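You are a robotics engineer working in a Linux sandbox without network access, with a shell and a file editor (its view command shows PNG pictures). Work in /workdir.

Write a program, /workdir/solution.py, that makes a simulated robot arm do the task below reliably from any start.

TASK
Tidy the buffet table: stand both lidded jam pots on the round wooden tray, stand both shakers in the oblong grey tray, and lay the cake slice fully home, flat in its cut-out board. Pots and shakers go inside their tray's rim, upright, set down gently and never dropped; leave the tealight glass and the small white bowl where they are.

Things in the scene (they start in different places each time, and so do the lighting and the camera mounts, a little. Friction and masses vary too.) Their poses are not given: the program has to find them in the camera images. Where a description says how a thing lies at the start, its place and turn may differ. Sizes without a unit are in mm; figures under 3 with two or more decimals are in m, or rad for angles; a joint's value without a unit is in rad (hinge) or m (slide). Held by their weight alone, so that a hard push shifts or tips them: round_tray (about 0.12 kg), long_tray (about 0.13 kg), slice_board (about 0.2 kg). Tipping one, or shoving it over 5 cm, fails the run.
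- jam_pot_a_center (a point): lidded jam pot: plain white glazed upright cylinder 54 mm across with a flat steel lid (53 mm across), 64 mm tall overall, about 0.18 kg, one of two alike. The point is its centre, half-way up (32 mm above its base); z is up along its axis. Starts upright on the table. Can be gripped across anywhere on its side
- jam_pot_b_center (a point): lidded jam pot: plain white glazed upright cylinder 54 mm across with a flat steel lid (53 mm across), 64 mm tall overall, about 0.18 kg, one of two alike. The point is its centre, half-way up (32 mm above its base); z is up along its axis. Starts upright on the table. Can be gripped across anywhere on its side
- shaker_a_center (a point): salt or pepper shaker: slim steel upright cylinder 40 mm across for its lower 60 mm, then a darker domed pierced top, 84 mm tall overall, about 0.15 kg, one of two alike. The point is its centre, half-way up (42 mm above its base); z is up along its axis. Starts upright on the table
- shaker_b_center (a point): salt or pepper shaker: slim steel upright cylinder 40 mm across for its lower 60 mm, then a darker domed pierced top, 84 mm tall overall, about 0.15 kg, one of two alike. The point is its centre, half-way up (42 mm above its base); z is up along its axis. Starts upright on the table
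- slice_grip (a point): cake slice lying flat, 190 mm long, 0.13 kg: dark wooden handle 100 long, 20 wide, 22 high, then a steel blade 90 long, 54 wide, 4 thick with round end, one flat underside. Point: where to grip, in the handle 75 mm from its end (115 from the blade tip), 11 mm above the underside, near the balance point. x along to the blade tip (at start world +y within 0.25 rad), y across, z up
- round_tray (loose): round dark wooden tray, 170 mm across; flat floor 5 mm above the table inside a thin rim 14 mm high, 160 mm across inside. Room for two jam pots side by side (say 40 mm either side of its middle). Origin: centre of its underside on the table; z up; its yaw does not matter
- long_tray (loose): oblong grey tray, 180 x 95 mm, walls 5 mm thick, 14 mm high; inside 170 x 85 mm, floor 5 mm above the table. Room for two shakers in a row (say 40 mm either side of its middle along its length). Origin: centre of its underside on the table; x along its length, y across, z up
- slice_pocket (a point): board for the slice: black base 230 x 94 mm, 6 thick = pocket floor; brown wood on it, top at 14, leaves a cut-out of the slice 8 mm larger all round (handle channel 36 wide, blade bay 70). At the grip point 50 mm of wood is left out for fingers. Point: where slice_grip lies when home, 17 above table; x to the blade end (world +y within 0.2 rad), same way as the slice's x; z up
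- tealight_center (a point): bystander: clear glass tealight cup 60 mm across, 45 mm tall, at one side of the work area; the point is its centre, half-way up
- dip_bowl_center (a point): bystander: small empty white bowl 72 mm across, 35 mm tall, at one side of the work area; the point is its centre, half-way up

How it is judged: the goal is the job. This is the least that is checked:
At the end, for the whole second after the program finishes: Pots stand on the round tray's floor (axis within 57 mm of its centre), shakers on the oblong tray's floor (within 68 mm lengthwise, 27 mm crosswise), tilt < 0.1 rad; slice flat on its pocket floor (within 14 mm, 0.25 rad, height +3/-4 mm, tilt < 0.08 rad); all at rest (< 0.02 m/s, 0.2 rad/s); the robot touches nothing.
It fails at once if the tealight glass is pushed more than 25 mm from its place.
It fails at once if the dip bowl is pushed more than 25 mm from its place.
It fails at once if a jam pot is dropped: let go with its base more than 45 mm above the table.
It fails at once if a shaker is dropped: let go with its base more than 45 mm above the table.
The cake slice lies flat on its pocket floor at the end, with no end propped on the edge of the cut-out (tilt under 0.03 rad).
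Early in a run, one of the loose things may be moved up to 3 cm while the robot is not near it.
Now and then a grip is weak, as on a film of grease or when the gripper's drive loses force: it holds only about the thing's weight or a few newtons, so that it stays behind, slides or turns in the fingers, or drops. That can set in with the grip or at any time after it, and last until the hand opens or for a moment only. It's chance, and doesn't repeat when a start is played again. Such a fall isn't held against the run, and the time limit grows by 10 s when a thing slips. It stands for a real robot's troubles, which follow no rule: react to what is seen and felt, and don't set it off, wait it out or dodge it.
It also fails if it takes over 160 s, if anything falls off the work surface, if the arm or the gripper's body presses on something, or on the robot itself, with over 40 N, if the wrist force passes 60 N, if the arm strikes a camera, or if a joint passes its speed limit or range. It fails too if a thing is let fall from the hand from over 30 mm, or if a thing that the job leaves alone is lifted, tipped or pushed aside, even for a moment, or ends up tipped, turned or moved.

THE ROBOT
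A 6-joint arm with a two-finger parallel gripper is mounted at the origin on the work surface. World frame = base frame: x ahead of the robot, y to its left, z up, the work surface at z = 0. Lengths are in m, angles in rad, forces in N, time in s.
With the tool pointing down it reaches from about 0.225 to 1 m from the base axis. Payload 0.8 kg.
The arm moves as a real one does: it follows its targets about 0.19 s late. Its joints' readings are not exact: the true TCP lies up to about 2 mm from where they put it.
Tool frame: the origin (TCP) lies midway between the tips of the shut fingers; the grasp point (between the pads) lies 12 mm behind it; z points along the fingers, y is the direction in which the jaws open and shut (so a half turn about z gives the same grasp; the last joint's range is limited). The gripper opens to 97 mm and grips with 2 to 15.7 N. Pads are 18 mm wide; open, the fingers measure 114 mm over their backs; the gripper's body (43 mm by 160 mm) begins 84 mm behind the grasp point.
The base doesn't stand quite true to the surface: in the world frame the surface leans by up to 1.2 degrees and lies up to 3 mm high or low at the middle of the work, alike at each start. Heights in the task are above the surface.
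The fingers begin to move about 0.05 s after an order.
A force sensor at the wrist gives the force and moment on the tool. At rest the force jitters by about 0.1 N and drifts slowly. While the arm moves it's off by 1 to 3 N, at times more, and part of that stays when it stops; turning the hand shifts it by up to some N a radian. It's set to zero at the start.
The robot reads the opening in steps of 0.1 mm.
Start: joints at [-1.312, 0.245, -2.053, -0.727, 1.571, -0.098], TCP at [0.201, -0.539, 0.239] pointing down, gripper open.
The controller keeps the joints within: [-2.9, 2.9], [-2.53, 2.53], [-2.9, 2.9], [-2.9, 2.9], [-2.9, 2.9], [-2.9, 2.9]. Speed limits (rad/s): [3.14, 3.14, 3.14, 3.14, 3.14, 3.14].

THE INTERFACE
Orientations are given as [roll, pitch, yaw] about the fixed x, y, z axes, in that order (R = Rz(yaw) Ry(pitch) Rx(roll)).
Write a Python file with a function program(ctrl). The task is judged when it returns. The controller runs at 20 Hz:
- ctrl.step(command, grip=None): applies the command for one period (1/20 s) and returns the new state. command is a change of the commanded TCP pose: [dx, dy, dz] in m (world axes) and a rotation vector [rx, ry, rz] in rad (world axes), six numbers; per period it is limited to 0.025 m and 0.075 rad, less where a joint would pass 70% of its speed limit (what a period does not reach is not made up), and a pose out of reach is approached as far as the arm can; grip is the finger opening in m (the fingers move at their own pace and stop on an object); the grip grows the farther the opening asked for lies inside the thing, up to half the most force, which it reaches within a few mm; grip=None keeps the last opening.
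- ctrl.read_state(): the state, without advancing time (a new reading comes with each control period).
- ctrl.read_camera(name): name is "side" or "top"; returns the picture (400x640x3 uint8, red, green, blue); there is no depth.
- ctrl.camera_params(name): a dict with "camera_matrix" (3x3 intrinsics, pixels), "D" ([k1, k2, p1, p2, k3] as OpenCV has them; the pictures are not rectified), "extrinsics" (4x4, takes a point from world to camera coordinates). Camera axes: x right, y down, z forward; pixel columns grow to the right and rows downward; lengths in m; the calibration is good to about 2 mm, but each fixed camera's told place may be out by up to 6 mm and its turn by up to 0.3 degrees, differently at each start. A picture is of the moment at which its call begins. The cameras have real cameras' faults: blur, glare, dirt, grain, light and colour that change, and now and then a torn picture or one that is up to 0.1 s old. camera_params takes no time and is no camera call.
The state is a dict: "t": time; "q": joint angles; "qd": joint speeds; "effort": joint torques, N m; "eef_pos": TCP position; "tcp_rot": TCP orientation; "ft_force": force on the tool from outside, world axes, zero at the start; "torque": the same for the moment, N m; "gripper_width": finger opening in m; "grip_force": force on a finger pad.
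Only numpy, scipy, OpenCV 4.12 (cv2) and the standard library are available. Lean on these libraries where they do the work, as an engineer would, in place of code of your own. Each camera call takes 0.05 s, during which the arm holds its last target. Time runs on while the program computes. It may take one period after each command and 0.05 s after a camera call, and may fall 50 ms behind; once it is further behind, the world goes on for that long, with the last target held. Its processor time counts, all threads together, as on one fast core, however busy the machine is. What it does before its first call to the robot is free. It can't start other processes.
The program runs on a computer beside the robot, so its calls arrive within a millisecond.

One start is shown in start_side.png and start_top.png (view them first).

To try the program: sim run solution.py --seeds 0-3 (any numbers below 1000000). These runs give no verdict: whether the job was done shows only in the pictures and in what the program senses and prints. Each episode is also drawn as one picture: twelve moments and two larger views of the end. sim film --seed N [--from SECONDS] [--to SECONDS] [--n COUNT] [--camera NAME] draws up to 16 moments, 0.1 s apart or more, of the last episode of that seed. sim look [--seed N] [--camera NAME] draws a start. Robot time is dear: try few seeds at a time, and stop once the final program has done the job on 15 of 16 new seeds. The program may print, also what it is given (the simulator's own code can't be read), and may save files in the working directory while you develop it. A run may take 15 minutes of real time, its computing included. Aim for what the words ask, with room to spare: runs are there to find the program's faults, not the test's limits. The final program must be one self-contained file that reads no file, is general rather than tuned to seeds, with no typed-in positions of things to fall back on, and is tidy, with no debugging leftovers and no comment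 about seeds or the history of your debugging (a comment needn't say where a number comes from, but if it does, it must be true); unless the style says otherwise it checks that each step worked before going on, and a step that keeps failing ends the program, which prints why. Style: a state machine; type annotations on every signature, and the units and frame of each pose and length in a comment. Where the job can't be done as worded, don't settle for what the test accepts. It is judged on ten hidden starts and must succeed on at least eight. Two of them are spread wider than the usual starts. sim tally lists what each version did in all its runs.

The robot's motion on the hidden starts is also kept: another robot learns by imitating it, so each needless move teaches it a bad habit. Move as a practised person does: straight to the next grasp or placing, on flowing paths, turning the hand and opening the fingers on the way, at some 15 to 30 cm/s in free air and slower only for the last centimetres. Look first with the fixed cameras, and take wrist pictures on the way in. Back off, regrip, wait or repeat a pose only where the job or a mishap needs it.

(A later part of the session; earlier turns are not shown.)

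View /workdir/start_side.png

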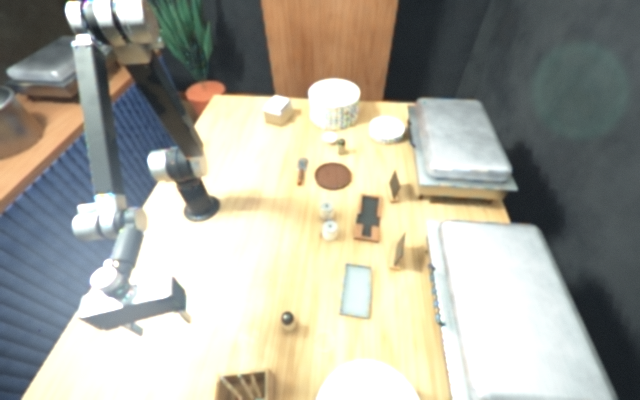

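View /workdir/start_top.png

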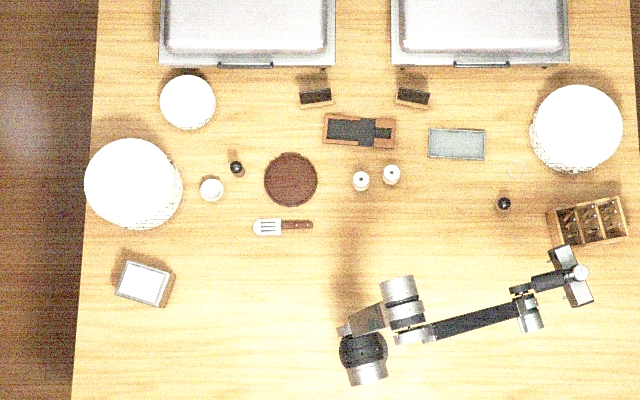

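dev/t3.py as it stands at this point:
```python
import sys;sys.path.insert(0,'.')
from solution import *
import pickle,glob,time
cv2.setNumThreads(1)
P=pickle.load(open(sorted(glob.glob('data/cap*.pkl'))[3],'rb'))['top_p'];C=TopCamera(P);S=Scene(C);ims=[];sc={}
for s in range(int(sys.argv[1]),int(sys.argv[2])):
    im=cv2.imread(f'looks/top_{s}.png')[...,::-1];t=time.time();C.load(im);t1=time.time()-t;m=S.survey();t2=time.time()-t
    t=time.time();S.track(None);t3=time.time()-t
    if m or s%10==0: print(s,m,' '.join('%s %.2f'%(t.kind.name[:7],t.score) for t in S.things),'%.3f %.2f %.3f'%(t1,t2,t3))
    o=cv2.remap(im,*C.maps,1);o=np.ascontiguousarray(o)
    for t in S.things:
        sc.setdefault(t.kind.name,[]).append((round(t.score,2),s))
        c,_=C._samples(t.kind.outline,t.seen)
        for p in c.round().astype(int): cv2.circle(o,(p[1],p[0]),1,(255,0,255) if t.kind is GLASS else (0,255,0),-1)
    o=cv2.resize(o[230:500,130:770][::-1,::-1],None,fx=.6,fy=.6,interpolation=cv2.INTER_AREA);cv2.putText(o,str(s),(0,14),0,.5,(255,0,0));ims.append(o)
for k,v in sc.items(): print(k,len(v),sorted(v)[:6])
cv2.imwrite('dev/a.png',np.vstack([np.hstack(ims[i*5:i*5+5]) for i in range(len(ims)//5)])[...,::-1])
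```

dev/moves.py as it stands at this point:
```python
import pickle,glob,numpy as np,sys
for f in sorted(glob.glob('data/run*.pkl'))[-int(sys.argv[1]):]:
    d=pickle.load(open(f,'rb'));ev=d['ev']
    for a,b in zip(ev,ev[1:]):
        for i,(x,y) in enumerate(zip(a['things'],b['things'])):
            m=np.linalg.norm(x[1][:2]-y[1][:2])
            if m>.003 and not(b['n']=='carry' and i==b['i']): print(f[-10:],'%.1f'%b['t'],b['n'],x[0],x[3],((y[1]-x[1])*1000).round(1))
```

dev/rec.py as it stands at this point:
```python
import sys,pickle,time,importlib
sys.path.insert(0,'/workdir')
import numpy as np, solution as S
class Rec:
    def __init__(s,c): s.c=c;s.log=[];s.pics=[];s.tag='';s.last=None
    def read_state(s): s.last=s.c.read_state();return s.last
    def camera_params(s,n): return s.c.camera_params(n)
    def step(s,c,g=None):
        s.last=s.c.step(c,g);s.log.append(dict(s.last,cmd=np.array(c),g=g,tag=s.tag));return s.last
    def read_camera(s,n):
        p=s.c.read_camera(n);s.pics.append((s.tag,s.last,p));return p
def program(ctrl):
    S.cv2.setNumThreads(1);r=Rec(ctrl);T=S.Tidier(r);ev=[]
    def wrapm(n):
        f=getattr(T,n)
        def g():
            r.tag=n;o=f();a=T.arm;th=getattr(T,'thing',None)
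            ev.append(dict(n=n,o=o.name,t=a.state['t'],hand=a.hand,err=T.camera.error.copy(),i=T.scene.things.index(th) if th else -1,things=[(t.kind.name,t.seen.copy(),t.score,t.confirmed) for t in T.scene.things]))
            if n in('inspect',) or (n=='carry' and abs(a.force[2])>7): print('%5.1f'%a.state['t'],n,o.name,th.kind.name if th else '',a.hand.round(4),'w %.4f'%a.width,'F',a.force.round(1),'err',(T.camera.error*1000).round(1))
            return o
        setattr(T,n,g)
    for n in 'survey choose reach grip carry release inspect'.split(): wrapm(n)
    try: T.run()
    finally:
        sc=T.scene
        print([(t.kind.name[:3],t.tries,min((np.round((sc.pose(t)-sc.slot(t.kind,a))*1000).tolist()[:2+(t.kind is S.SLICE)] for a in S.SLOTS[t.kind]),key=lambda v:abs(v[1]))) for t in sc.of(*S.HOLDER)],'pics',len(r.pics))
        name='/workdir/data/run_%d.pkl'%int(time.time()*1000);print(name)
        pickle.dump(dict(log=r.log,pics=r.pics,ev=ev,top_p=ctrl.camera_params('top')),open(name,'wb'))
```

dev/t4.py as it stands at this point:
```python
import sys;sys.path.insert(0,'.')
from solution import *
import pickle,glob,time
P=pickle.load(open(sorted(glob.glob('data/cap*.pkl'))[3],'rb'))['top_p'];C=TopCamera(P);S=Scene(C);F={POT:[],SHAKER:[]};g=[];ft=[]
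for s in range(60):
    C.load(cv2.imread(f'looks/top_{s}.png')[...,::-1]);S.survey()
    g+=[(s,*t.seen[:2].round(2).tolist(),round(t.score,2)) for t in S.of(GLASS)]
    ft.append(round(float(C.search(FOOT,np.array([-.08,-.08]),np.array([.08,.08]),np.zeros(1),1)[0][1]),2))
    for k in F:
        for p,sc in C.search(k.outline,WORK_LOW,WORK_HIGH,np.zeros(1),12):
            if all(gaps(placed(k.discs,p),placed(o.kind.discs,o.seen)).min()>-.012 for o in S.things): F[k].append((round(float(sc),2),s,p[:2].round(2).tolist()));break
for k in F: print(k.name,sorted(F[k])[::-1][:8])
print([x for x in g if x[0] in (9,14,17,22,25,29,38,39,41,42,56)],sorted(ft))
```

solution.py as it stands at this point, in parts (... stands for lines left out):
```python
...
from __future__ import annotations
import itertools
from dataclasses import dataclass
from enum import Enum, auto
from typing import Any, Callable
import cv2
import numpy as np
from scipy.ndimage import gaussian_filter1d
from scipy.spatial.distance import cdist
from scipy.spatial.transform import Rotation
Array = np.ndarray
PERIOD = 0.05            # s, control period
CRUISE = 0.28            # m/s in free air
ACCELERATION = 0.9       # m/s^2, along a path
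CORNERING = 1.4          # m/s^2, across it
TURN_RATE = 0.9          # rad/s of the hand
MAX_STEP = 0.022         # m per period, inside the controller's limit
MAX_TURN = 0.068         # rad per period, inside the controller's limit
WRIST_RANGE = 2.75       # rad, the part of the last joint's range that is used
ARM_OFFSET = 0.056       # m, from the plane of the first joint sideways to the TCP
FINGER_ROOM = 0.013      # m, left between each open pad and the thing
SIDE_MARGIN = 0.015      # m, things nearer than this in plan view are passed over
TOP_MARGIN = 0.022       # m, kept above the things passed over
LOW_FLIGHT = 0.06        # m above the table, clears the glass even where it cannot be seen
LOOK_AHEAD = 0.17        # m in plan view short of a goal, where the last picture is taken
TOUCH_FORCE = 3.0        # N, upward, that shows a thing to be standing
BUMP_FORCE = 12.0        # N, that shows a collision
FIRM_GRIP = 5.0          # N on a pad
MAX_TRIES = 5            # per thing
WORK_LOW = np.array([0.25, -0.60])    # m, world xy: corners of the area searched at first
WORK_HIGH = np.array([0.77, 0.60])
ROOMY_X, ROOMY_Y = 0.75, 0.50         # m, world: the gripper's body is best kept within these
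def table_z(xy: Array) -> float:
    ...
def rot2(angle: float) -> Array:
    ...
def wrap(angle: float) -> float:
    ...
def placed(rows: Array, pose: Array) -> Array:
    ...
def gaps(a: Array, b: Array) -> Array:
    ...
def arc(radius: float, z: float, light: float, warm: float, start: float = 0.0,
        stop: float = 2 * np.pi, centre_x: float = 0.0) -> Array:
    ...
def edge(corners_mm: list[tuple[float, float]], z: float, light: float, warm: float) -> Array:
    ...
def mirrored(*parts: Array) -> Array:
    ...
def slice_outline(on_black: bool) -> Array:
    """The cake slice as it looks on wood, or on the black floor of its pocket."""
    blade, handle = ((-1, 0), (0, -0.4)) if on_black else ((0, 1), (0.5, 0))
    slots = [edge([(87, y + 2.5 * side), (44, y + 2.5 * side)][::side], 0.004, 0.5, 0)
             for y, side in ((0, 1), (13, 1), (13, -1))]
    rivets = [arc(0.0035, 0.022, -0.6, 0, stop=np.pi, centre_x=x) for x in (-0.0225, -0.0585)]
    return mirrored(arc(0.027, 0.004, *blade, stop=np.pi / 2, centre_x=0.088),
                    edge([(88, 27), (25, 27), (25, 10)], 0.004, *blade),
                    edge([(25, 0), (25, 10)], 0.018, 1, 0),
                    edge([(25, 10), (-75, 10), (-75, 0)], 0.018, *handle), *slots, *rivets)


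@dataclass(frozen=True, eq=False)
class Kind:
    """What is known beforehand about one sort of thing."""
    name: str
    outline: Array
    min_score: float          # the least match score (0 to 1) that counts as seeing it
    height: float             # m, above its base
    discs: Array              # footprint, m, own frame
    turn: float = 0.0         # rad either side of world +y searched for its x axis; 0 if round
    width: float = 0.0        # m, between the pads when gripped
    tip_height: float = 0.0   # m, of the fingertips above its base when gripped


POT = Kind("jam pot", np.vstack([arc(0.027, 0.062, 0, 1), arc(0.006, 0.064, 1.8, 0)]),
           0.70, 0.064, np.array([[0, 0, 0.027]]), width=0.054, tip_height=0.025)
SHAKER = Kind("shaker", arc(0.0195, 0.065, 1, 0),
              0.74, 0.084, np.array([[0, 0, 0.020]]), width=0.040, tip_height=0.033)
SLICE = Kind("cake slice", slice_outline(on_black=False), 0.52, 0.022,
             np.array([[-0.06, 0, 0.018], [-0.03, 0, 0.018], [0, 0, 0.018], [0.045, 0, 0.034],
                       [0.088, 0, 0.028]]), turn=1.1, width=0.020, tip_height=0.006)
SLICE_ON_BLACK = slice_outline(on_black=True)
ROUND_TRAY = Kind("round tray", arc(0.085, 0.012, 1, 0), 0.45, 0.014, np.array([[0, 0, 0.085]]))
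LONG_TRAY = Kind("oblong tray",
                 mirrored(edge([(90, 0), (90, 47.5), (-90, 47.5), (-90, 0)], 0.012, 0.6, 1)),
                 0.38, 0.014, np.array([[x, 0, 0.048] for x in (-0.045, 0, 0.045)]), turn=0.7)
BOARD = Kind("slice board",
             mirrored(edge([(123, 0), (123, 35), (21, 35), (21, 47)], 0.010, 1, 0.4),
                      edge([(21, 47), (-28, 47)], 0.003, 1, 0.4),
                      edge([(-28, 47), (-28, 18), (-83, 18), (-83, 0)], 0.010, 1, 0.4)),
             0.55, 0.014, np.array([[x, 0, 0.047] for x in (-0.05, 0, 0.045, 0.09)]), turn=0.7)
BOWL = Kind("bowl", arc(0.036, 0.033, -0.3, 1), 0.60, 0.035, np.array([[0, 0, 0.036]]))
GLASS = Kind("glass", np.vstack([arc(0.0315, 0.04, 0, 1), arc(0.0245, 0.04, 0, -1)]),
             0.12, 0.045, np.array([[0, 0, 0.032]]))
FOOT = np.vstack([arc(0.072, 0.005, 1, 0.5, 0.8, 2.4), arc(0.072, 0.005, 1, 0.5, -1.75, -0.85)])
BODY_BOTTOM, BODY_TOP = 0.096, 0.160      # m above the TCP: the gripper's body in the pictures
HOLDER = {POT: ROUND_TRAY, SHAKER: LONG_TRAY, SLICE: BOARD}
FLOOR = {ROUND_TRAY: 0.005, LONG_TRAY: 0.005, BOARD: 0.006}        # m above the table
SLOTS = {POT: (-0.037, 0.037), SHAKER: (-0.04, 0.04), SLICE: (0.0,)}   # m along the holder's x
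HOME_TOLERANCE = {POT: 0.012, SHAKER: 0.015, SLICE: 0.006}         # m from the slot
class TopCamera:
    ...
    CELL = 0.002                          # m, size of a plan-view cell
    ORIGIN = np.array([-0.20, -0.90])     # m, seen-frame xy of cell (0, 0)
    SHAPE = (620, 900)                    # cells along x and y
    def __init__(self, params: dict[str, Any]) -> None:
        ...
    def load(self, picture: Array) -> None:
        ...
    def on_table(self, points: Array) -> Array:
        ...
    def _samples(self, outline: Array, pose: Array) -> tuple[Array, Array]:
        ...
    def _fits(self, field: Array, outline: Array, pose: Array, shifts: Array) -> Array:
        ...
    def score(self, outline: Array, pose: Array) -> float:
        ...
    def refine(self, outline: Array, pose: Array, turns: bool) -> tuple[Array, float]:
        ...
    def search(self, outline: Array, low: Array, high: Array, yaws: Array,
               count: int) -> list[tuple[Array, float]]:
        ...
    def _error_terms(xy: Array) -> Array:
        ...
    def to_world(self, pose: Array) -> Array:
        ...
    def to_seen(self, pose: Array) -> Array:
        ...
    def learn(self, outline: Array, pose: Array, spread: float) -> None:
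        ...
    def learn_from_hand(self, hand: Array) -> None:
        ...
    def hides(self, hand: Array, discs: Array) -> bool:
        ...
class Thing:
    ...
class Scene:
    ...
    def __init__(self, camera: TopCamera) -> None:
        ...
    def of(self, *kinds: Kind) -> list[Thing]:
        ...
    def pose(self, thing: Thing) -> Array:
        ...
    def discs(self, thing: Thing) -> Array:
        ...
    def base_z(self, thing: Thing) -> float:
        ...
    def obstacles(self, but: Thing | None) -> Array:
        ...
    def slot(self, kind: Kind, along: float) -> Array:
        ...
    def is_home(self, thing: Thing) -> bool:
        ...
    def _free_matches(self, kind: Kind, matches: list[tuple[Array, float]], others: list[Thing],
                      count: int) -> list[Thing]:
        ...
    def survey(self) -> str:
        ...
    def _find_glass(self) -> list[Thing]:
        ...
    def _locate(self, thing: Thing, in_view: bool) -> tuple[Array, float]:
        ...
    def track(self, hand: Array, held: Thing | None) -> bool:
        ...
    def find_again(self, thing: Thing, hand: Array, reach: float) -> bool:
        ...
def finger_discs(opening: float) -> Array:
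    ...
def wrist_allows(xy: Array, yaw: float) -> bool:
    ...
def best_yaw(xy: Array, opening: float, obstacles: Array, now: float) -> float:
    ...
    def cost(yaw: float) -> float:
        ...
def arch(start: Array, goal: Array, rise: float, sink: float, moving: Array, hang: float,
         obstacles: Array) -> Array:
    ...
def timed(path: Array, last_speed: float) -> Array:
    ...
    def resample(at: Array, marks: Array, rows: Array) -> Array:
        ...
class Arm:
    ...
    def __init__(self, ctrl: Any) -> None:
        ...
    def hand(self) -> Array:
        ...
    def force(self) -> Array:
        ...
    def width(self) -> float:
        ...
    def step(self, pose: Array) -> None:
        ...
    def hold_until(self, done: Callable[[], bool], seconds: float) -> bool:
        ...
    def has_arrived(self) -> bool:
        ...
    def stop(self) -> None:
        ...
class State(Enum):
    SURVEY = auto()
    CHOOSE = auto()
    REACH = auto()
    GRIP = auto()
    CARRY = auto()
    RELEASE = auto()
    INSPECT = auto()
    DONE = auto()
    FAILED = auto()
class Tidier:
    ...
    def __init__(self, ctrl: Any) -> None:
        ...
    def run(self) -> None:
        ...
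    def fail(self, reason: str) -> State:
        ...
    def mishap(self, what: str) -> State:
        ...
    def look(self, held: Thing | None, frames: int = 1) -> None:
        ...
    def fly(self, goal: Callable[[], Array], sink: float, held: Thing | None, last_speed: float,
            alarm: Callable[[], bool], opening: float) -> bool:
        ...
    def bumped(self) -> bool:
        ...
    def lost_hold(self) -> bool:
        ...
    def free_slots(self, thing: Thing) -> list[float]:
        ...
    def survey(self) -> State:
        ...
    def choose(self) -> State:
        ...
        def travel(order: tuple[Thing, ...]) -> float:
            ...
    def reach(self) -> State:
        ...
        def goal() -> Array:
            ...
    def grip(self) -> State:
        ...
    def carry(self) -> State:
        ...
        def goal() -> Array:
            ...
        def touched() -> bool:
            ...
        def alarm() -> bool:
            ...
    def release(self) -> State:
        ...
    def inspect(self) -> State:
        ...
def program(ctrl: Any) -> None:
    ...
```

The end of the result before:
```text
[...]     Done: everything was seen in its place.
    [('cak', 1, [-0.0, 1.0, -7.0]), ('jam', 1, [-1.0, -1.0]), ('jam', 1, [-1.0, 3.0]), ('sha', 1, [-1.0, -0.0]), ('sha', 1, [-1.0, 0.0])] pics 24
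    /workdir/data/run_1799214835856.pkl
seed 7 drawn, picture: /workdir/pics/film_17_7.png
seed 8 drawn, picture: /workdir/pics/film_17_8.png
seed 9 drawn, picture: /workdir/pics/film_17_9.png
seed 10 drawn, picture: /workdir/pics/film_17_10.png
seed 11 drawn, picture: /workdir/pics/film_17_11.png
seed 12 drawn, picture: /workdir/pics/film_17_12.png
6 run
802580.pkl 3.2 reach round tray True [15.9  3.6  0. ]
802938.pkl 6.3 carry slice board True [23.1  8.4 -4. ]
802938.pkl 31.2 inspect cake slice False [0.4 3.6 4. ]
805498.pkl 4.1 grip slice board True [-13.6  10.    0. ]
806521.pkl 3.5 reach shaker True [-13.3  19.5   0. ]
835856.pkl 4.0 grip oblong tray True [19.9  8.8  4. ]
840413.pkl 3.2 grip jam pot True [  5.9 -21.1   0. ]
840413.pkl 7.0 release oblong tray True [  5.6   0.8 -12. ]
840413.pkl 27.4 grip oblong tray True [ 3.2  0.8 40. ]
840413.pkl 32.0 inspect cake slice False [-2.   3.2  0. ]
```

```bash
cd /workdir; cat > dev/slips.py <<'E'
import pickle,glob,numpy as np,sys
for f in sorted(glob.glob('data/run*.pkl'))[-int(sys.argv[1]):]:
    d=pickle.load(open(f,'rb'));L=d['log'];o=[];cur=[]
    for l in L+[dict(tag='')]:
        if l['tag']=='carry': cur.append(l)
        elif cur:
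            g=[c['grip_force'] for c in cur];w=[c['gripper_width'] for c in cur];z=cur[-1]['eef_pos'];dz=z[2]-(-0.002+.0018*z[0]-.0066*z[1])
            o.append('%.1f/%.1f/%.1f'%(min(g),np.ptp(w)*1000,dz*1000));cur=[]
    print(f[-10:],o)
E
python3 dev/slips.py 12
cat > dev/t9.py <<'E'
import sys;sys.path.insert(0,'.')
from solution import *
import pickle
d=pickle.load(open(sys.argv[1],'rb'));C=TopCamera(d['top_p']);b=[t for t in d['ev'][0]['things'] if t[0]=='oblong tray'][0][1];r=[]
for t,s,p in d['pics'][:30]:
    C.load(p);o=LONG_TRAY.outline;pose2,sc=C.refine(o,b,True)
    c=((C.on_table(np.array([*b[:2],.01]))-C.ORIGIN)/C.CELL).astype(int)
    im=cv2.remap(p,*C.maps,2)[c[0]-45:c[0]+45,c[1]-62:c[1]+62];im=cv2.resize(im,None,fx=2.5,fy=2.5,interpolation=2)
    for q in (C._samples(o,pose2)[0]-c+[45,62])*2.5+1: cv2.circle(im,(int(round(q[1])),int(round(q[0]))),0,(255,0,0),-1)
    im=im[::-1,::-1].copy();cv2.putText(im,'%.1f %s %.2f'%(s['t'],((pose2-b)*1000).round(),sc),(0,14),0,.5,(255,0,0));r.append(im)
cv2.imwrite('dev/a.png',np.vstack([np.hstack(r[i*6:i*6+6]) for i in range(len(r)//6)])[...,::-1])
E
python3 dev/t9.py data/run_1799214840413.pkl
```

View /workdir/dev/a.png

```text
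019620.pkl ['7.8/0.0/31.2', '7.8/0.0/38.9', '7.8/0.0/38.9', '7.8/0.0/30.9', '7.6/0.4/13.1', '7.7/0.3/12.9', '7.7/0.3/13.0', '7.7/0.3/12.9', '7.7/0.3/12.9']
023938.pkl ['7.8/0.0/30.8', '7.8/0.0/39.2', '7.8/0.0/39.1', '7.8/0.0/30.9', '7.8/0.1/12.9', '7.1/1.7/17.8', '7.6/0.3/8.8']
714579.pkl ['7.8/0.0/39.0', '7.8/0.0/30.9', '7.8/0.0/38.9', '7.8/0.0/31.2', '7.8/0.1/13.0']
716935.pkl ['7.8/0.0/39.0', '7.8/0.0/30.7', '7.8/0.0/30.9', '7.8/0.0/39.0', '7.8/0.0/12.9']
716942.pkl ['7.8/0.0/31.0', '7.8/0.0/31.1', '7.8/0.0/39.0', '7.8/0.0/38.9', '7.8/0.1/13.5']
718378.pkl ['7.8/0.0/31.1', '7.8/0.0/38.9', '7.8/0.0/38.9', '7.8/0.0/30.9', '7.7/0.3/13.0']
802580.pkl ['7.8/0.0/39.1', '7.8/0.0/31.3', '7.8/0.0/39.1', '7.8/0.0/31.2', '7.8/0.0/12.9']
802938.pkl ['7.8/0.0/31.3', '7.8/0.0/39.1', '7.8/0.0/31.1', '7.8/0.0/39.1', '7.8/0.1/13.2']
805498.pkl ['7.8/0.0/39.0', '7.8/0.0/39.1', '7.8/0.0/31.1', '7.8/0.0/31.1', '7.8/0.0/13.3']
806521.pkl ['7.8/0.0/31.1', '7.8/0.0/38.9', '7.8/0.0/30.9', '7.8/0.0/39.2', '7.8/0.1/13.0']
835856.pkl ['7.8/0.0/31.2', '7.8/0.0/39.4', '7.8/0.0/39.1', '7.8/0.0/31.2', '7.8/0.1/13.2']
840413.pkl ['7.8/0.0/39.3', '7.8/0.0/39.1', '7.8/0.0/31.0', '7.8/0.0/31.0', '7.7/0.1/13.4']
```

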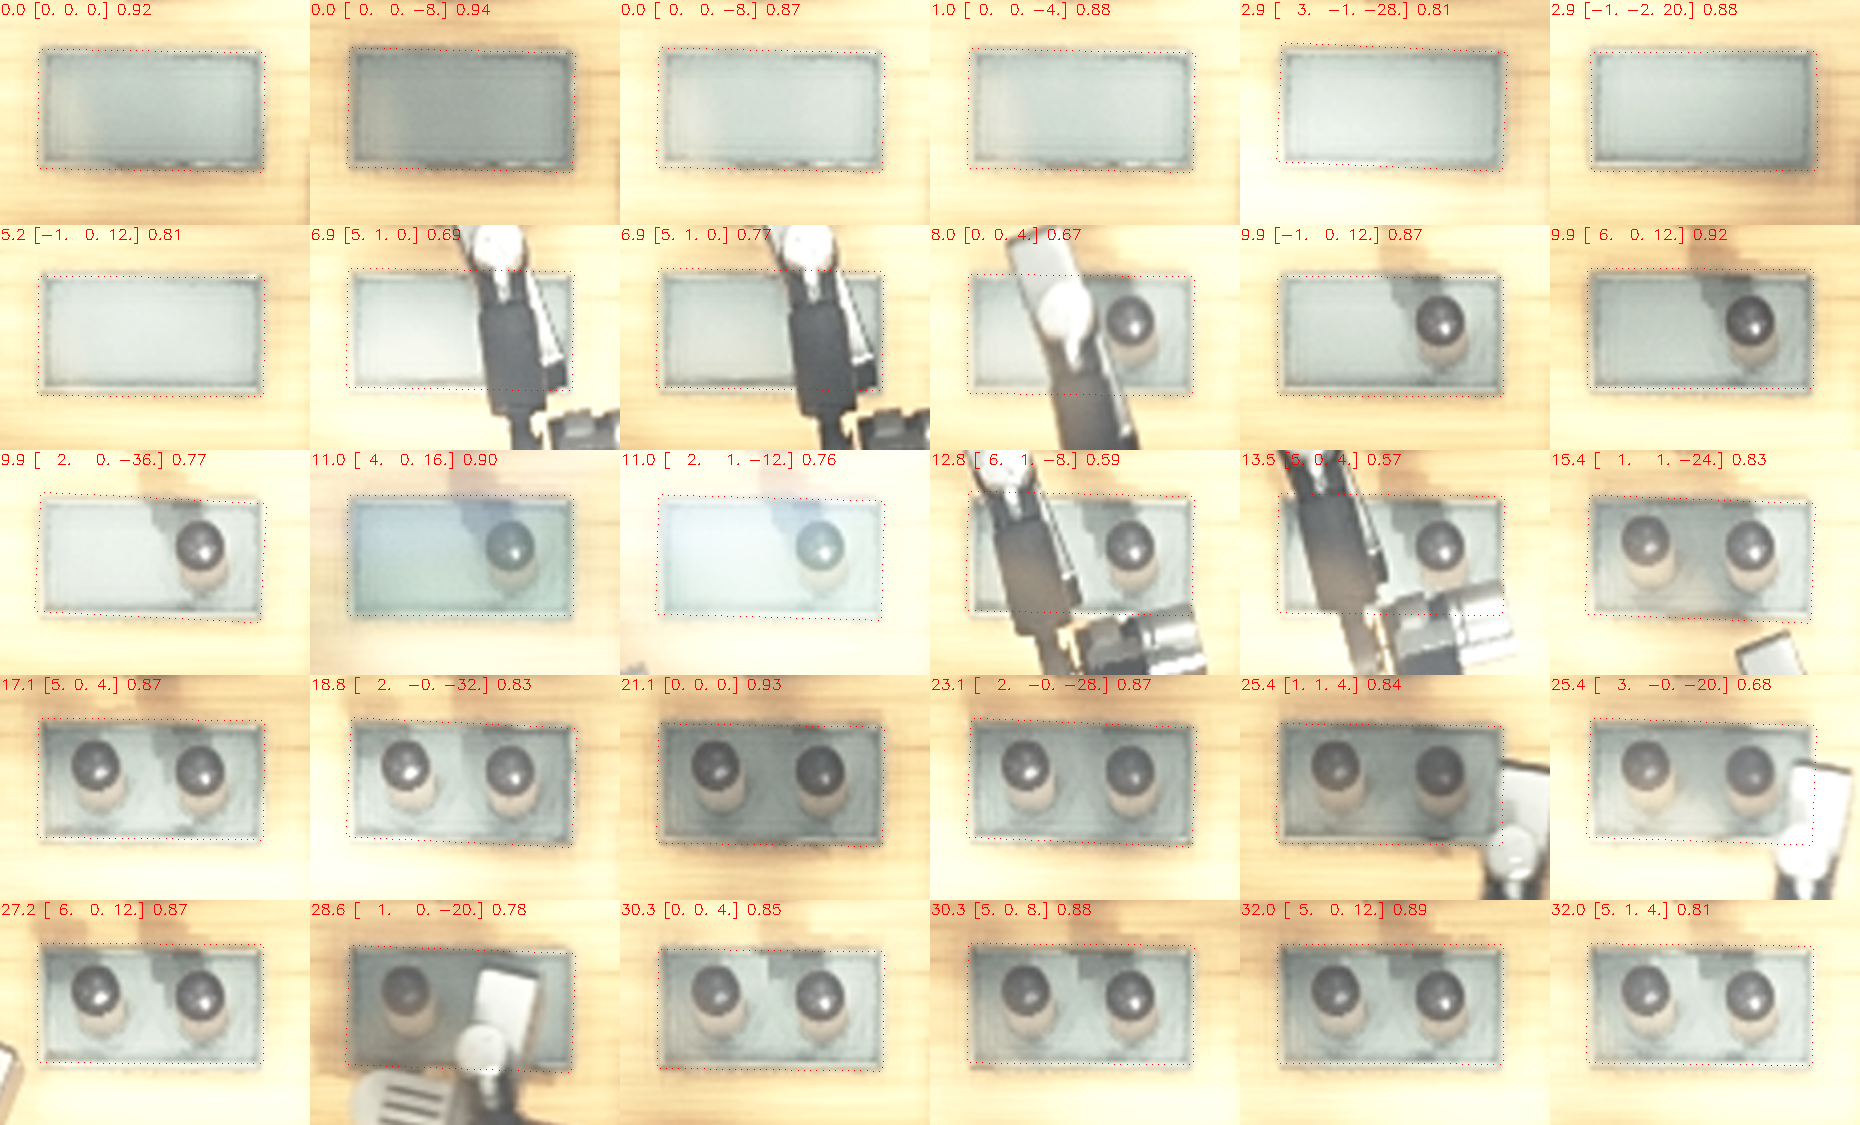

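```bash
cd /workdir; sed -i 's/(-90, 0)\], 0.012, 0.6, 1))/(-90, 0)], 0.008, 0.35, 1))/' solution.py; python3 dev/t3.py 0 60 | grep ^oblong
python3 - <<'E'
r=open('dev/rec.py').read()
r=r.replace("        s.last=s.c.step(c,g);","""        if s.tag=='carry':
            s.k+=1;th=s.T.thing
            if s.k==1: s.w=s.last['gripper_width'];s.f=FAULTS.pop(0) if th.tries==1 and FAULTS else None;print('fault',th.kind.name,s.f,round(s.last['t'],1))
            if s.f and s.f[0]<=s.k<s.f[0]+s.f[1]: g=s.w+s.f[2]
        else: s.k=0
        s.last=s.c.step(c,g);""").replace("T=S.Tidier(r);","T=S.Tidier(r);r.T=T;")
r="FAULTS=[(1,13,.001),(8,6,.001),(9,5,-.0001),(22,6,.001),(20,6,.001)]\n"+r
open('dev/fault.py','w').write(r)
E
sim run dev/fault.py --seeds 13-14
```

```text
seed 13: ran (22.46 s, 0.66 s of it while the program computed)
  peaks (forces smoothed over 0.04 s; joint_speed as a share of its limit): {'wrist_N': 4.1, 'joint_speed': 0.31}
  printed:
    fault jam pot (1, 13, 0.001) 3.8
    4.6 s, jam pot: it slipped out of the fingers
      7.3 inspect CHOOSE jam pot [ 0.192  -0.2611  0.1509 -1.2186] w 0.0799 F [0.1 0.1 0.1] err [10.2  6.5 -1.4  4. ]
    fault jam pot None 9.6
    fault shaker (8, 6, 0.001) 15.2
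    16.0 s, shaker: it slipped out of the fingers
     21.0 inspect FAILED shaker [ 0.2998  0.0929  0.1504 -1.2242] w 0.0660 F [ 0.3  0.1 -0.3] err [10.5  6.5 -1.6  4.9]
    Stopped: the shaker cannot be found again.
    [('cak', 0, [-174.0, 489.0, 176.0]), ('jam', 2, [2.0, -2.0]), ('jam', 0, [-230.0, 273.0]), ('sha', 1, [-91.0, -487.0]), ('sha', 0, [-102.0, -240.0])] pics 29
    /workdir/data/run_1799214903534.pkl
seed 14: ran (48.47 s, 0.62 s of it while the program computed)
  peaks (forces smoothed over 0.04 s; joint_speed as a share of its limit): {'wrist_N': 3.54, 'joint_speed': 0.33}
  printed:
    fault shaker (1, 13, 0.001) 3.7
    4.5 s, shaker: it slipped out of the fingers
      6.2 inspect CHOOSE shaker [ 0.3024 -0.361   0.1582 -1.2153] w 0.0660 F [ 0.2 -0.  -0.3] err [1.2 4.2 0.3 4.3]
    fault jam pot (8, 6, 0.001) 9.2
    10.0 s, jam pot: it slipped out of the fingers
     12.6 inspect CHOOSE jam pot [ 0.375  -0.1844  0.1508 -1.218 ] w 0.0799 F [-0.3 -0.1  0.3] err [1.4 4.3 0.1 4.9]
    fault shaker None 14.5
    fault jam pot None 20.1
    fault jam pot (9, 5, -0.0001) 25.8
    fault shaker (22, 6, 0.001) 30.9
    32.5 s, shaker: it slipped out of the fingers
     34.2 inspect CHOOSE shaker [ 0.4812 -0.1988  0.1574 -1.2145] w 0.0660 F [ 0.2  0.2 -0.5] err [0.2 4.7 2.3 6.8]
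    37.2 s, shaker: the fingers closed to 22 mm
     39.9 inspect CHOOSE shaker [ 0.3749 -0.1844  0.1508 -1.2178] w 0.0660 F [ 0.1 -0.3 -0. ] err [0.3 4.7 2.2 6.9]
    43.0 s, shaker: the fingers closed to 22 mm
     47.0 inspect FAILED shaker [ 0.221   0.3001  0.1505 -1.2153] w 0.0660 F [-0.1  0.1 -0.6] err [0.3 4.6 2.2 6.8]
    Stopped: the shaker cannot be found again.
    [('cak', 0, [-263.0, -303.0, -652.0]), ('jam', 2, [-2.0, -1.0]), ('jam', 1, [-2.0, 0.0]), ('sha', 2, [0.0, 1.0]), ('sha', 3, [-142.0, 263.0])] pics 54
    /workdir/data/run_1799214928387.pkl
seed 13 drawn, picture: /workdir/pics/film_19_13.png
seed 14 drawn, picture: /workdir/pics/film_19_14.png
2 run
Traceback (most recent call last):
  File "/workdir/dev/t3.py", line 8, in <module>
    t=time.time();S.track(None);t3=time.time()-t
                  ~~~~~~~^^^^^^
TypeError: Scene.track() missing 1 required positional argument: 'held'
```

```bash
cd /workdir; sed -i 's/S.track(None);//' dev/t3.py; python3 dev/t3.py 0 60 | grep ^oblong; sim film --seed 13 --from 15.2 --to 16.7 --n 16
cat > dev/v4.py <<'E'
import sys;sys.path.insert(0,'.')
from solution import *
import pickle
r=[]
for f in sys.argv[1:]:
    d=pickle.load(open(f,'rb'));C=TopCamera(d['top_p'])
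    for e in [e for e in d['ev'] if e['n']=='inspect'][-int(3):]:
        p=[p for t,s,p in d['pics'] if s['t']<=e['t']][-1];b=e['things'][e['i']][1]
        c=((C.on_table(np.array([*b[:2],.01]))-C.ORIGIN)/C.CELL).astype(int)
        im=cv2.remap(p,*C.maps,2)[c[0]-75:c[0]+75,c[1]-75:c[1]+75];im=cv2.resize((255*(im/255)**.7).astype(np.uint8),None,fx=4,fy=4,interpolation=2)[::-1,::-1].copy()
        cv2.putText(im,'%.1f %s %.2f'%(e['t'],e['things'][e['i']][0],e['things'][e['i']][2]),(0,20),0,.7,(255,0,0));cv2.drawMarker(im,(300,300),(0,255,0),markerSize=6);r.append(im)
while len(r)%3:r.append(r[0]*0)
cv2.imwrite('dev/a.png',np.vstack([np.hstack(r[i*3:i*3+3]) for i in range(len(r)//3)])[...,::-1])
E
python3 dev/v4.py data/run_1799214903534.pkl data/run_1799214928387.pkl
```

View /workdir/dev/a.png

```text
oblong tray 60 [(0.49, 56), (0.73, 31), (0.74, 9), (0.74, 18), (0.75, 35), (0.76, 6)]
picture: /workdir/pics/part_0_13.png
```

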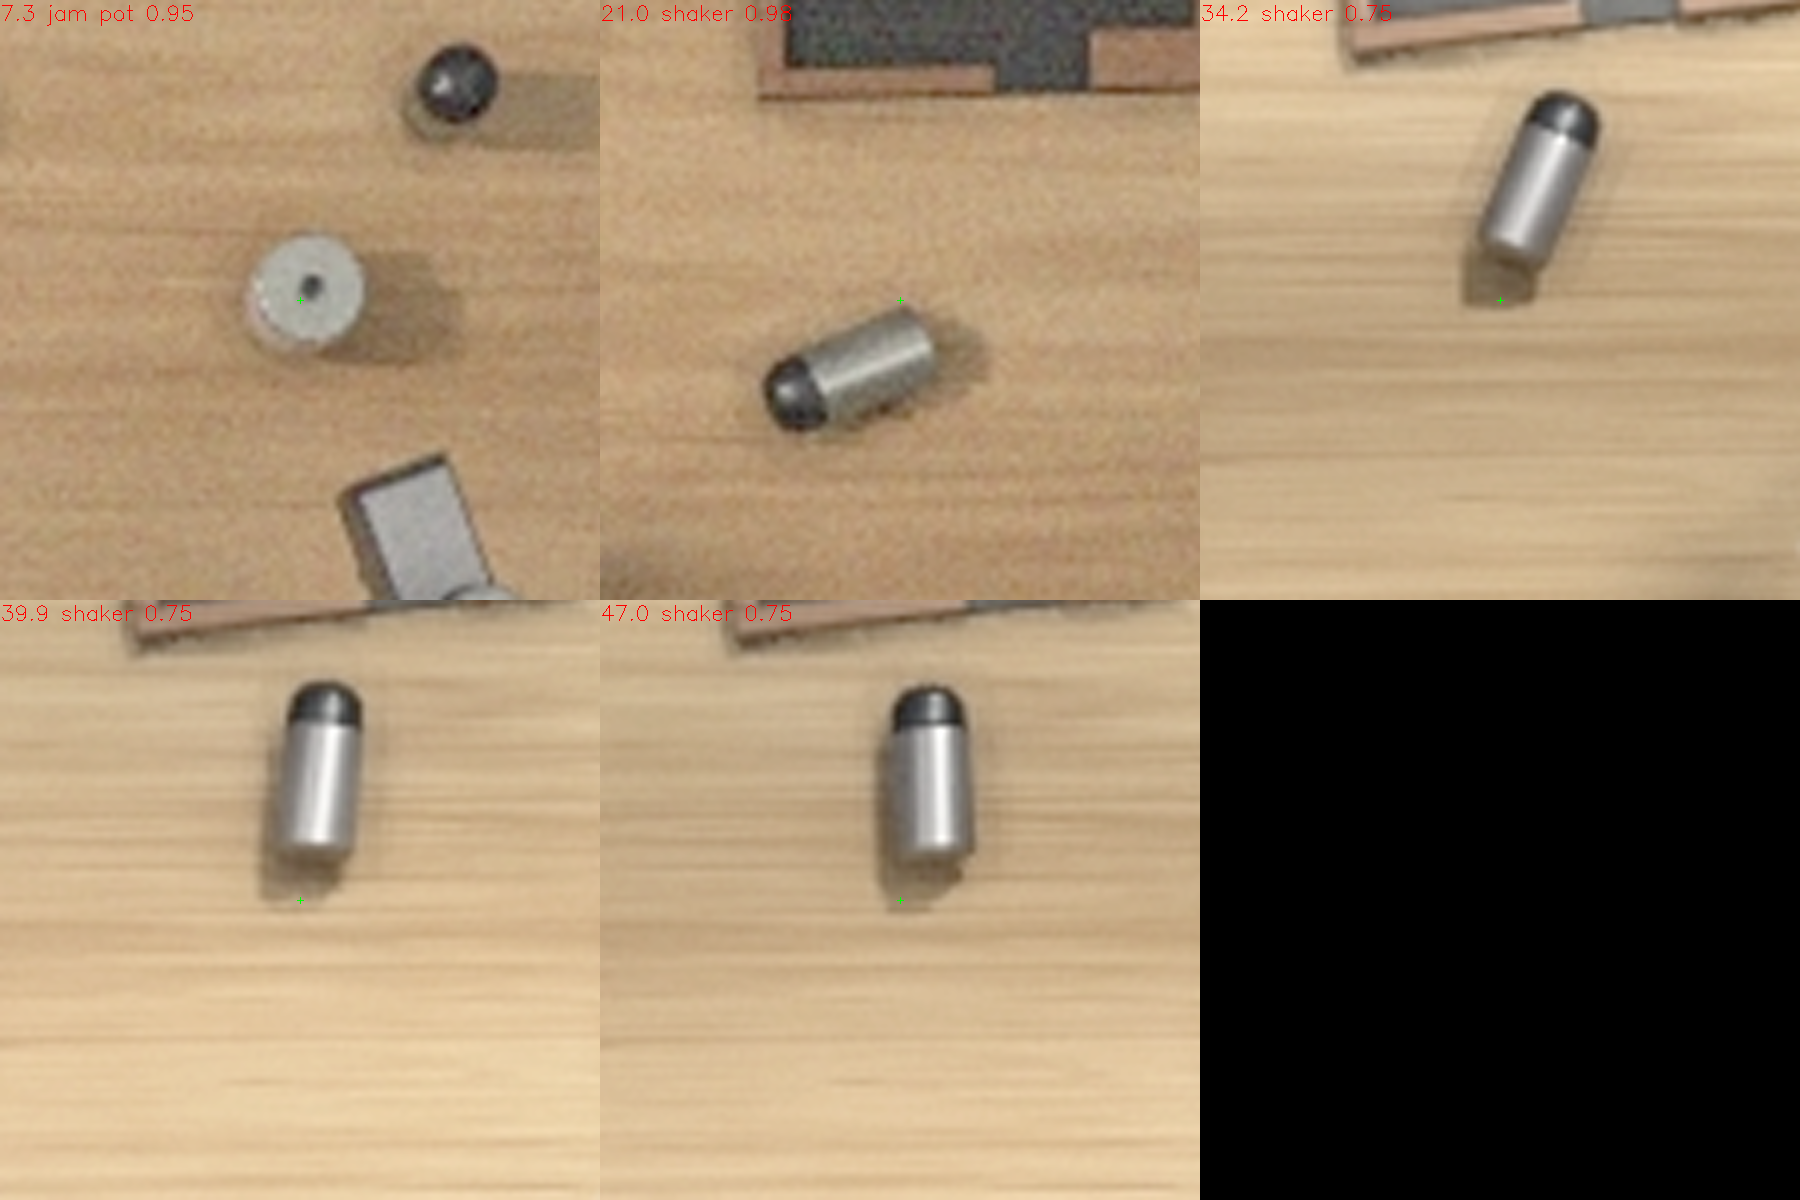

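View /workdir/pics/part_0_13.png

```bash
cd /workdir; python3 - <<'E'
import pickle,numpy as np
np.set_printoptions(precision=3,suppress=True)
for f,a,b in(('data/run_1799214903534.pkl',15.2,16.5),('data/run_1799214928387.pkl',31.8,33)):
  for l in pickle.load(open(f,'rb'))['log']:
    if a<l['t']<b: print('%.2f'%l['t'],l['tag'],l['eef_pos'],l['ft_force'].round(1),'%.4f %.1f'%(l['gripper_width'],l['grip_force']))
E
```

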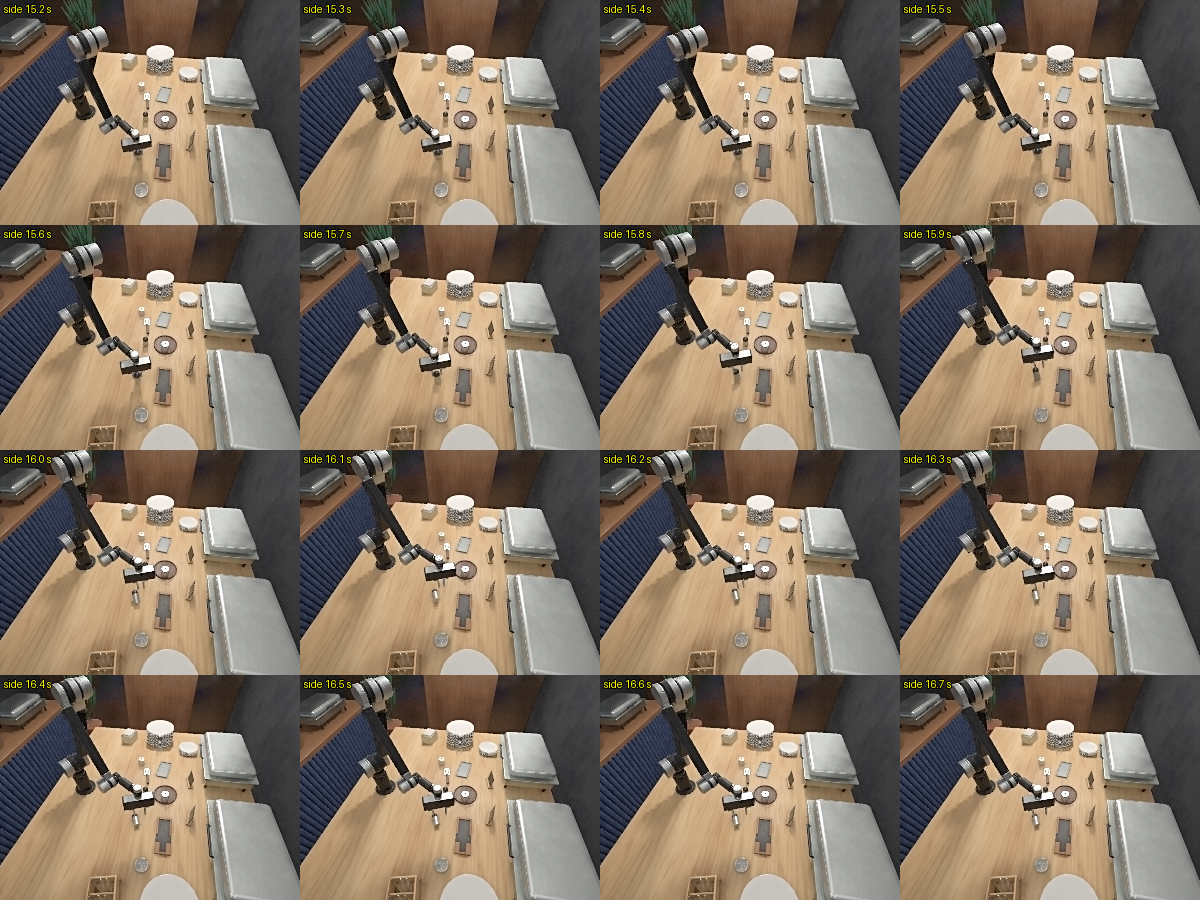

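```text
15.21 carry [ 0.471 -0.297  0.035] [0.  0.4 1.4] 0.0398 7.9
15.26 carry [ 0.471 -0.297  0.035] [0.3 0.5 1.1] 0.0398 7.9
15.31 carry [ 0.471 -0.297  0.035] [-0.   0.4  1.5] 0.0398 7.9
15.36 carry [ 0.47  -0.297  0.035] [ 1.5 -0.7  2. ] 0.0398 7.8
15.41 carry [ 0.469 -0.296  0.036] [ 0.3  0.2 -2.5] 0.0398 7.8
15.46 carry [ 0.468 -0.295  0.039] [ 0.5  0.2 -3.1] 0.0398 7.8
15.51 carry [ 0.468 -0.295  0.046] [ 0.1  0.4 -2.7] 0.0398 7.8
15.56 carry [ 0.467 -0.294  0.054] [-0.2  0.  -2.4] 0.0398 7.8
15.61 carry [ 0.467 -0.294  0.065] [ 0.1 -0.5 -0.5] 0.0405 0.0
15.66 carry [ 0.466 -0.293  0.076] [ 0.4 -0.8  0. ] 0.0406 0.0
15.71 carry [ 0.466 -0.291  0.087] [ 0.4 -0.8 -0.2] 0.0407 0.0
15.76 carry [ 0.467 -0.287  0.099] [ 0.4 -0.4  0. ] 0.0407 0.0
15.81 carry [ 0.469 -0.281  0.109] [ 0.  -0.8  0.5] 0.0407 0.0
15.86 carry [ 0.473 -0.273  0.119] [ 0.5 -0.   0.5] 0.0407 0.0
15.91 carry [ 0.476 -0.263  0.127] [0.4 0.3 0.4] 0.0375 0.0
15.96 carry [ 0.479 -0.251  0.133] [ 0.3  0.2 -0.5] 0.0316 0.0
16.01 carry [ 0.481 -0.239  0.137] [0.3 1.4 0.6] 0.0257 0.0
16.06 carry [ 0.483 -0.229  0.139] [0.8 2.6 0.9] 0.0233 0.0
16.11 carry [ 0.483 -0.227  0.14 ] [0.3 0.9 0.8] 0.0224 0.0
16.16 carry [ 0.482 -0.229  0.14 ] [ 1.7 -0.2  0.8] 0.0221 0.0
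16.21 carry [ 0.479 -0.234  0.138] [-0.2  0.  -0.1] 0.0254 0.0
16.26 carry [ 0.478 -0.239  0.135] [ 0.  -0.2 -0.4] 0.0313 0.0
16.31 carry [ 0.477 -0.243  0.134] [-0.1  0.2 -0.9] 0.0382 0.0
16.36 carry [ 0.477 -0.246  0.133] [ 0.4 -0.  -0.3] 0.0454 0.0
16.41 carry [ 0.477 -0.248  0.133] [ 0.3 -0.1 -0.1] 0.0527 0.0
16.46 carry [ 0.478 -0.249  0.133] [ 0.6  0.3 -0.1] 0.0601 0.0
31.82 carry [0.452 0.101 0.115] [ 0.2  0.6 -2.7] 0.0398 7.8
31.87 carry [0.458 0.089 0.117] [-0.5  1.1 -2.1] 0.0398 7.8
31.92 carry [0.465 0.077 0.119] [-0.4  0.5 -1.4] 0.0398 7.8
31.97 carry [0.471 0.064 0.12 ] [-0.  -0.2 -1.4] 0.0398 7.8
32.02 carry [0.478 0.052 0.121] [ 0.6  0.7 -2. ] 0.0398 7.8
32.07 carry [0.484 0.04  0.121] [-0.5 -0.2 -0.9] 0.0405 0.0
32.12 carry [0.49  0.027 0.121] [ 0.1 -0.2 -0.1] 0.0406 0.0
32.17 carry [0.497 0.015 0.122] [-0.2 -0.1 -0.2] 0.0407 0.0
32.22 carry [0.503 0.002 0.122] [ 1.1 -0.6 -0.6] 0.0407 0.0
32.27 carry [ 0.509 -0.01   0.122] [-0.2 -0.3 -1.4] 0.0407 0.0
32.32 carry [ 0.516 -0.022  0.122] [ 0.1  0.3 -0.7] 0.0407 0.0
32.37 carry [ 0.522 -0.035  0.122] [-0.3  0.9  1. ] 0.0375 0.0
32.47 carry [ 0.535 -0.06   0.122] [-0.4  0.   0.3] 0.0257 0.0
32.52 carry [ 0.541 -0.072  0.122] [-0.2 -0.1  0.4] 0.0233 0.0
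32.57 carry [ 0.546 -0.081  0.122] [ 1.2 -1.4 -0.1] 0.0224 0.0
32.62 carry [ 0.547 -0.084  0.122] [ 0.  -1.4  0.2] 0.0221 0.0
32.67 carry [ 0.546 -0.082  0.121] [ 0.3 -0.3 -0.3] 0.0220 0.0
32.72 carry [ 0.543 -0.077  0.12 ] [-0.   0.5 -0.4] 0.0252 0.0
32.77 carry [ 0.54  -0.072  0.12 ] [-1.   0.7 -0.5] 0.0312 0.0
32.82 carry [ 0.537 -0.068  0.12 ] [-0.5  0.1 -0.9] 0.0381 0.0
32.87 carry [ 0.536 -0.066  0.12 ] [-0.2  0.6 -0.7] 0.0453 0.0
32.92 carry [ 0.536 -0.064  0.121] [ 0.1  0.1 -0.1] 0.0526 0.0
32.97 carry [ 0.535 -0.063  0.121] [ 0.3  0.1 -0.1] 0.0599 0.0
```

```bash
cd /workdir; cat > dev/t10.py <<'E'
import sys;sys.path.insert(0,'.')
from solution import *
import pickle,glob
np.set_printoptions(precision=2,suppress=True,linewidth=200)
FO=mirrored(arc(0.019, 0.022, 1, 0, stop=np.pi / 2, centre_x=0.023),edge([(21, 17), (21, 0)], 0.035, 1.5, 0),edge([(18, 20), (-42, 20), (-42, 0)], 0.022, 0, 0.8))
Y=np.arange(-np.pi,np.pi,.1)
for f in ('data/run_1799214903534.pkl','data/run_1799214928387.pkl'):
    d=pickle.load(open(f,'rb'));C=TopCamera(d['top_p'])
    for e in [e for e in d['ev'] if e['n']=='inspect'][-3:]:
        C.load([p for t,s,p in d['pics'] if s['t']<=e['t']][-1]);b=e['things'][e['i']][1]
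        print(e['things'][e['i']][0],C.search(FO,b[:2]-.1,b[:2]+.1,Y,2),C.search(SHAKER.outline,b[:2]-.1,b[:2]+.1,np.zeros(1),1))
S=Scene(C);u=[]
for s in range(0,60,2):
    C.load(cv2.imread(f'looks/top_{s}.png')[...,::-1]);S.survey()
    u+=[C.search(FO,t.seen[:2]-.03,t.seen[:2]+.03,Y,1)[0][1] for t in S.of(SHAKER)]
print(np.sort(u))
for f in sorted(glob.glob('data/run*.pkl'))[2:12]:
    d=pickle.load(open(f,'rb'));C=TopCamera(d['top_p']);C.load(d['pics'][-1][2])
    print([(n[:3],round(r,2),round(C.refine({'jam pot':POT.outline,'shaker':SHAKER.outline,'cake slice':SLICE_ON_BLACK}[n],p,False)[1],2)) for n,p,r,_ in d['ev'][-1]['things'] if n in('jam pot','shaker','cake slice')])
E
python3 dev/t10.py
```

```text
jam pot [(array([ 0.47, -0.28, -0.75]), 0.5334238134724787), (array([ 0.39, -0.23, -2.43]), 0.5254557301385285)] [(array([ 0.48, -0.29,  0.  ]), 0.9686350305897785)]
shaker [(array([ 0.45, -0.22,  1.96]), 0.8737148834475064), (array([ 0.46, -0.24, -1.27]), 0.522215495099505)] [(array([ 0.43, -0.19,  0.  ]), 0.5599704406458704)]
shaker [(array([ 0.56, -0.  , -0.39]), 0.8946628868585468), (array([0.54, 0.01, 2.78]), 0.6994459303284573)] [(array([0.5 , 0.02, 0.  ]), 0.7434521886109481)]
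shaker [(array([ 0.56,  0.  , -0.11]), 0.90284951004704), (array([0.54, 0.  , 3.04]), 0.7514881910008928)] [(array([0.5 , 0.01, 0.  ]), 0.7000864004394557)]
shaker [(array([ 0.56, -0.  ,  0.01]), 0.9027015339972553), (array([ 0.54, -0.  , -3.14]), 0.7067811942596313)] [(array([0.5 , 0.01, 0.  ]), 0.6308943316636346)]
[0.45 0.49 0.49 0.49 0.51 0.53 0.54 0.56 0.56 0.56 0.57 0.57 0.57 0.58 0.58 0.59 0.59 0.59 0.59 0.59 0.59 0.6  0.6  0.61 0.61 0.61 0.62 0.62 0.62 0.62 0.63 0.63 0.64 0.64 0.65 0.65 0.66 0.68 0.68
 0.69 0.69 0.69 0.7  0.7  0.71 0.71 0.71 0.71 0.73 0.73 0.74 0.74 0.74 0.75 0.75 0.75 0.76 0.76 0.77 0.79]
[('cak', 0.86, 0.88), ('jam', 0.95, 0.33), ('jam', 0.95, 0.75), ('sha', 0.98, 0.97), ('sha', 0.98, 0.97)]
[('cak', 0.84, 0.87), ('jam', 0.97, 0.91), ('jam', 0.97, 0.93), ('sha', 0.98, 0.97), ('sha', 0.98, 0.97)]
[('cak', 0.94, 0.91), ('jam', 0.97, 0.94), ('jam', 0.97, 0.95), ('sha', 0.98, 0.98), ('sha', 0.98, 0.97)]
[('cak', 0.87, 0.79), ('jam', 0.97, 0.69), ('jam', 0.97, 0.93), ('sha', 0.98, 0.97), ('sha', 0.97, 0.97)]
[('cak', 0.94, 0.94), ('jam', 0.98, 0.86), ('jam', 0.98, 0.91), ('sha', 0.99, 0.98), ('sha', 0.98, 0.98)]
[('cak', 0.9, 0.92), ('jam', 0.98, 0.94), ('jam', 0.98, 0.95), ('sha', 0.98, 0.98), ('sha', 0.98, 0.98)]
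[('cak', 0.95, 0.88), ('jam', 0.97, 0.91), ('jam', 0.96, 0.89), ('sha', 0.98, 0.97), ('sha', 0.98, 0.97)]
[('cak', 0.91, 0.88), ('jam', 0.83, 0.7), ('jam', 0.83, 0.75), ('sha', 0.99, 0.98), ('sha', 0.98, 0.98)]
[('cak', 0.93, 0.89), ('jam', 0.98, 0.83), ('jam', 0.97, 0.85), ('sha', 0.99, 0.97), ('sha', 0.98, 0.09)]
[('cak', 0.91, 0.91), ('jam', 0.94, 0.75), ('jam', 0.93, 0.4), ('sha', 0.99, 0.99), ('sha', 0.99, 0.99)]
```

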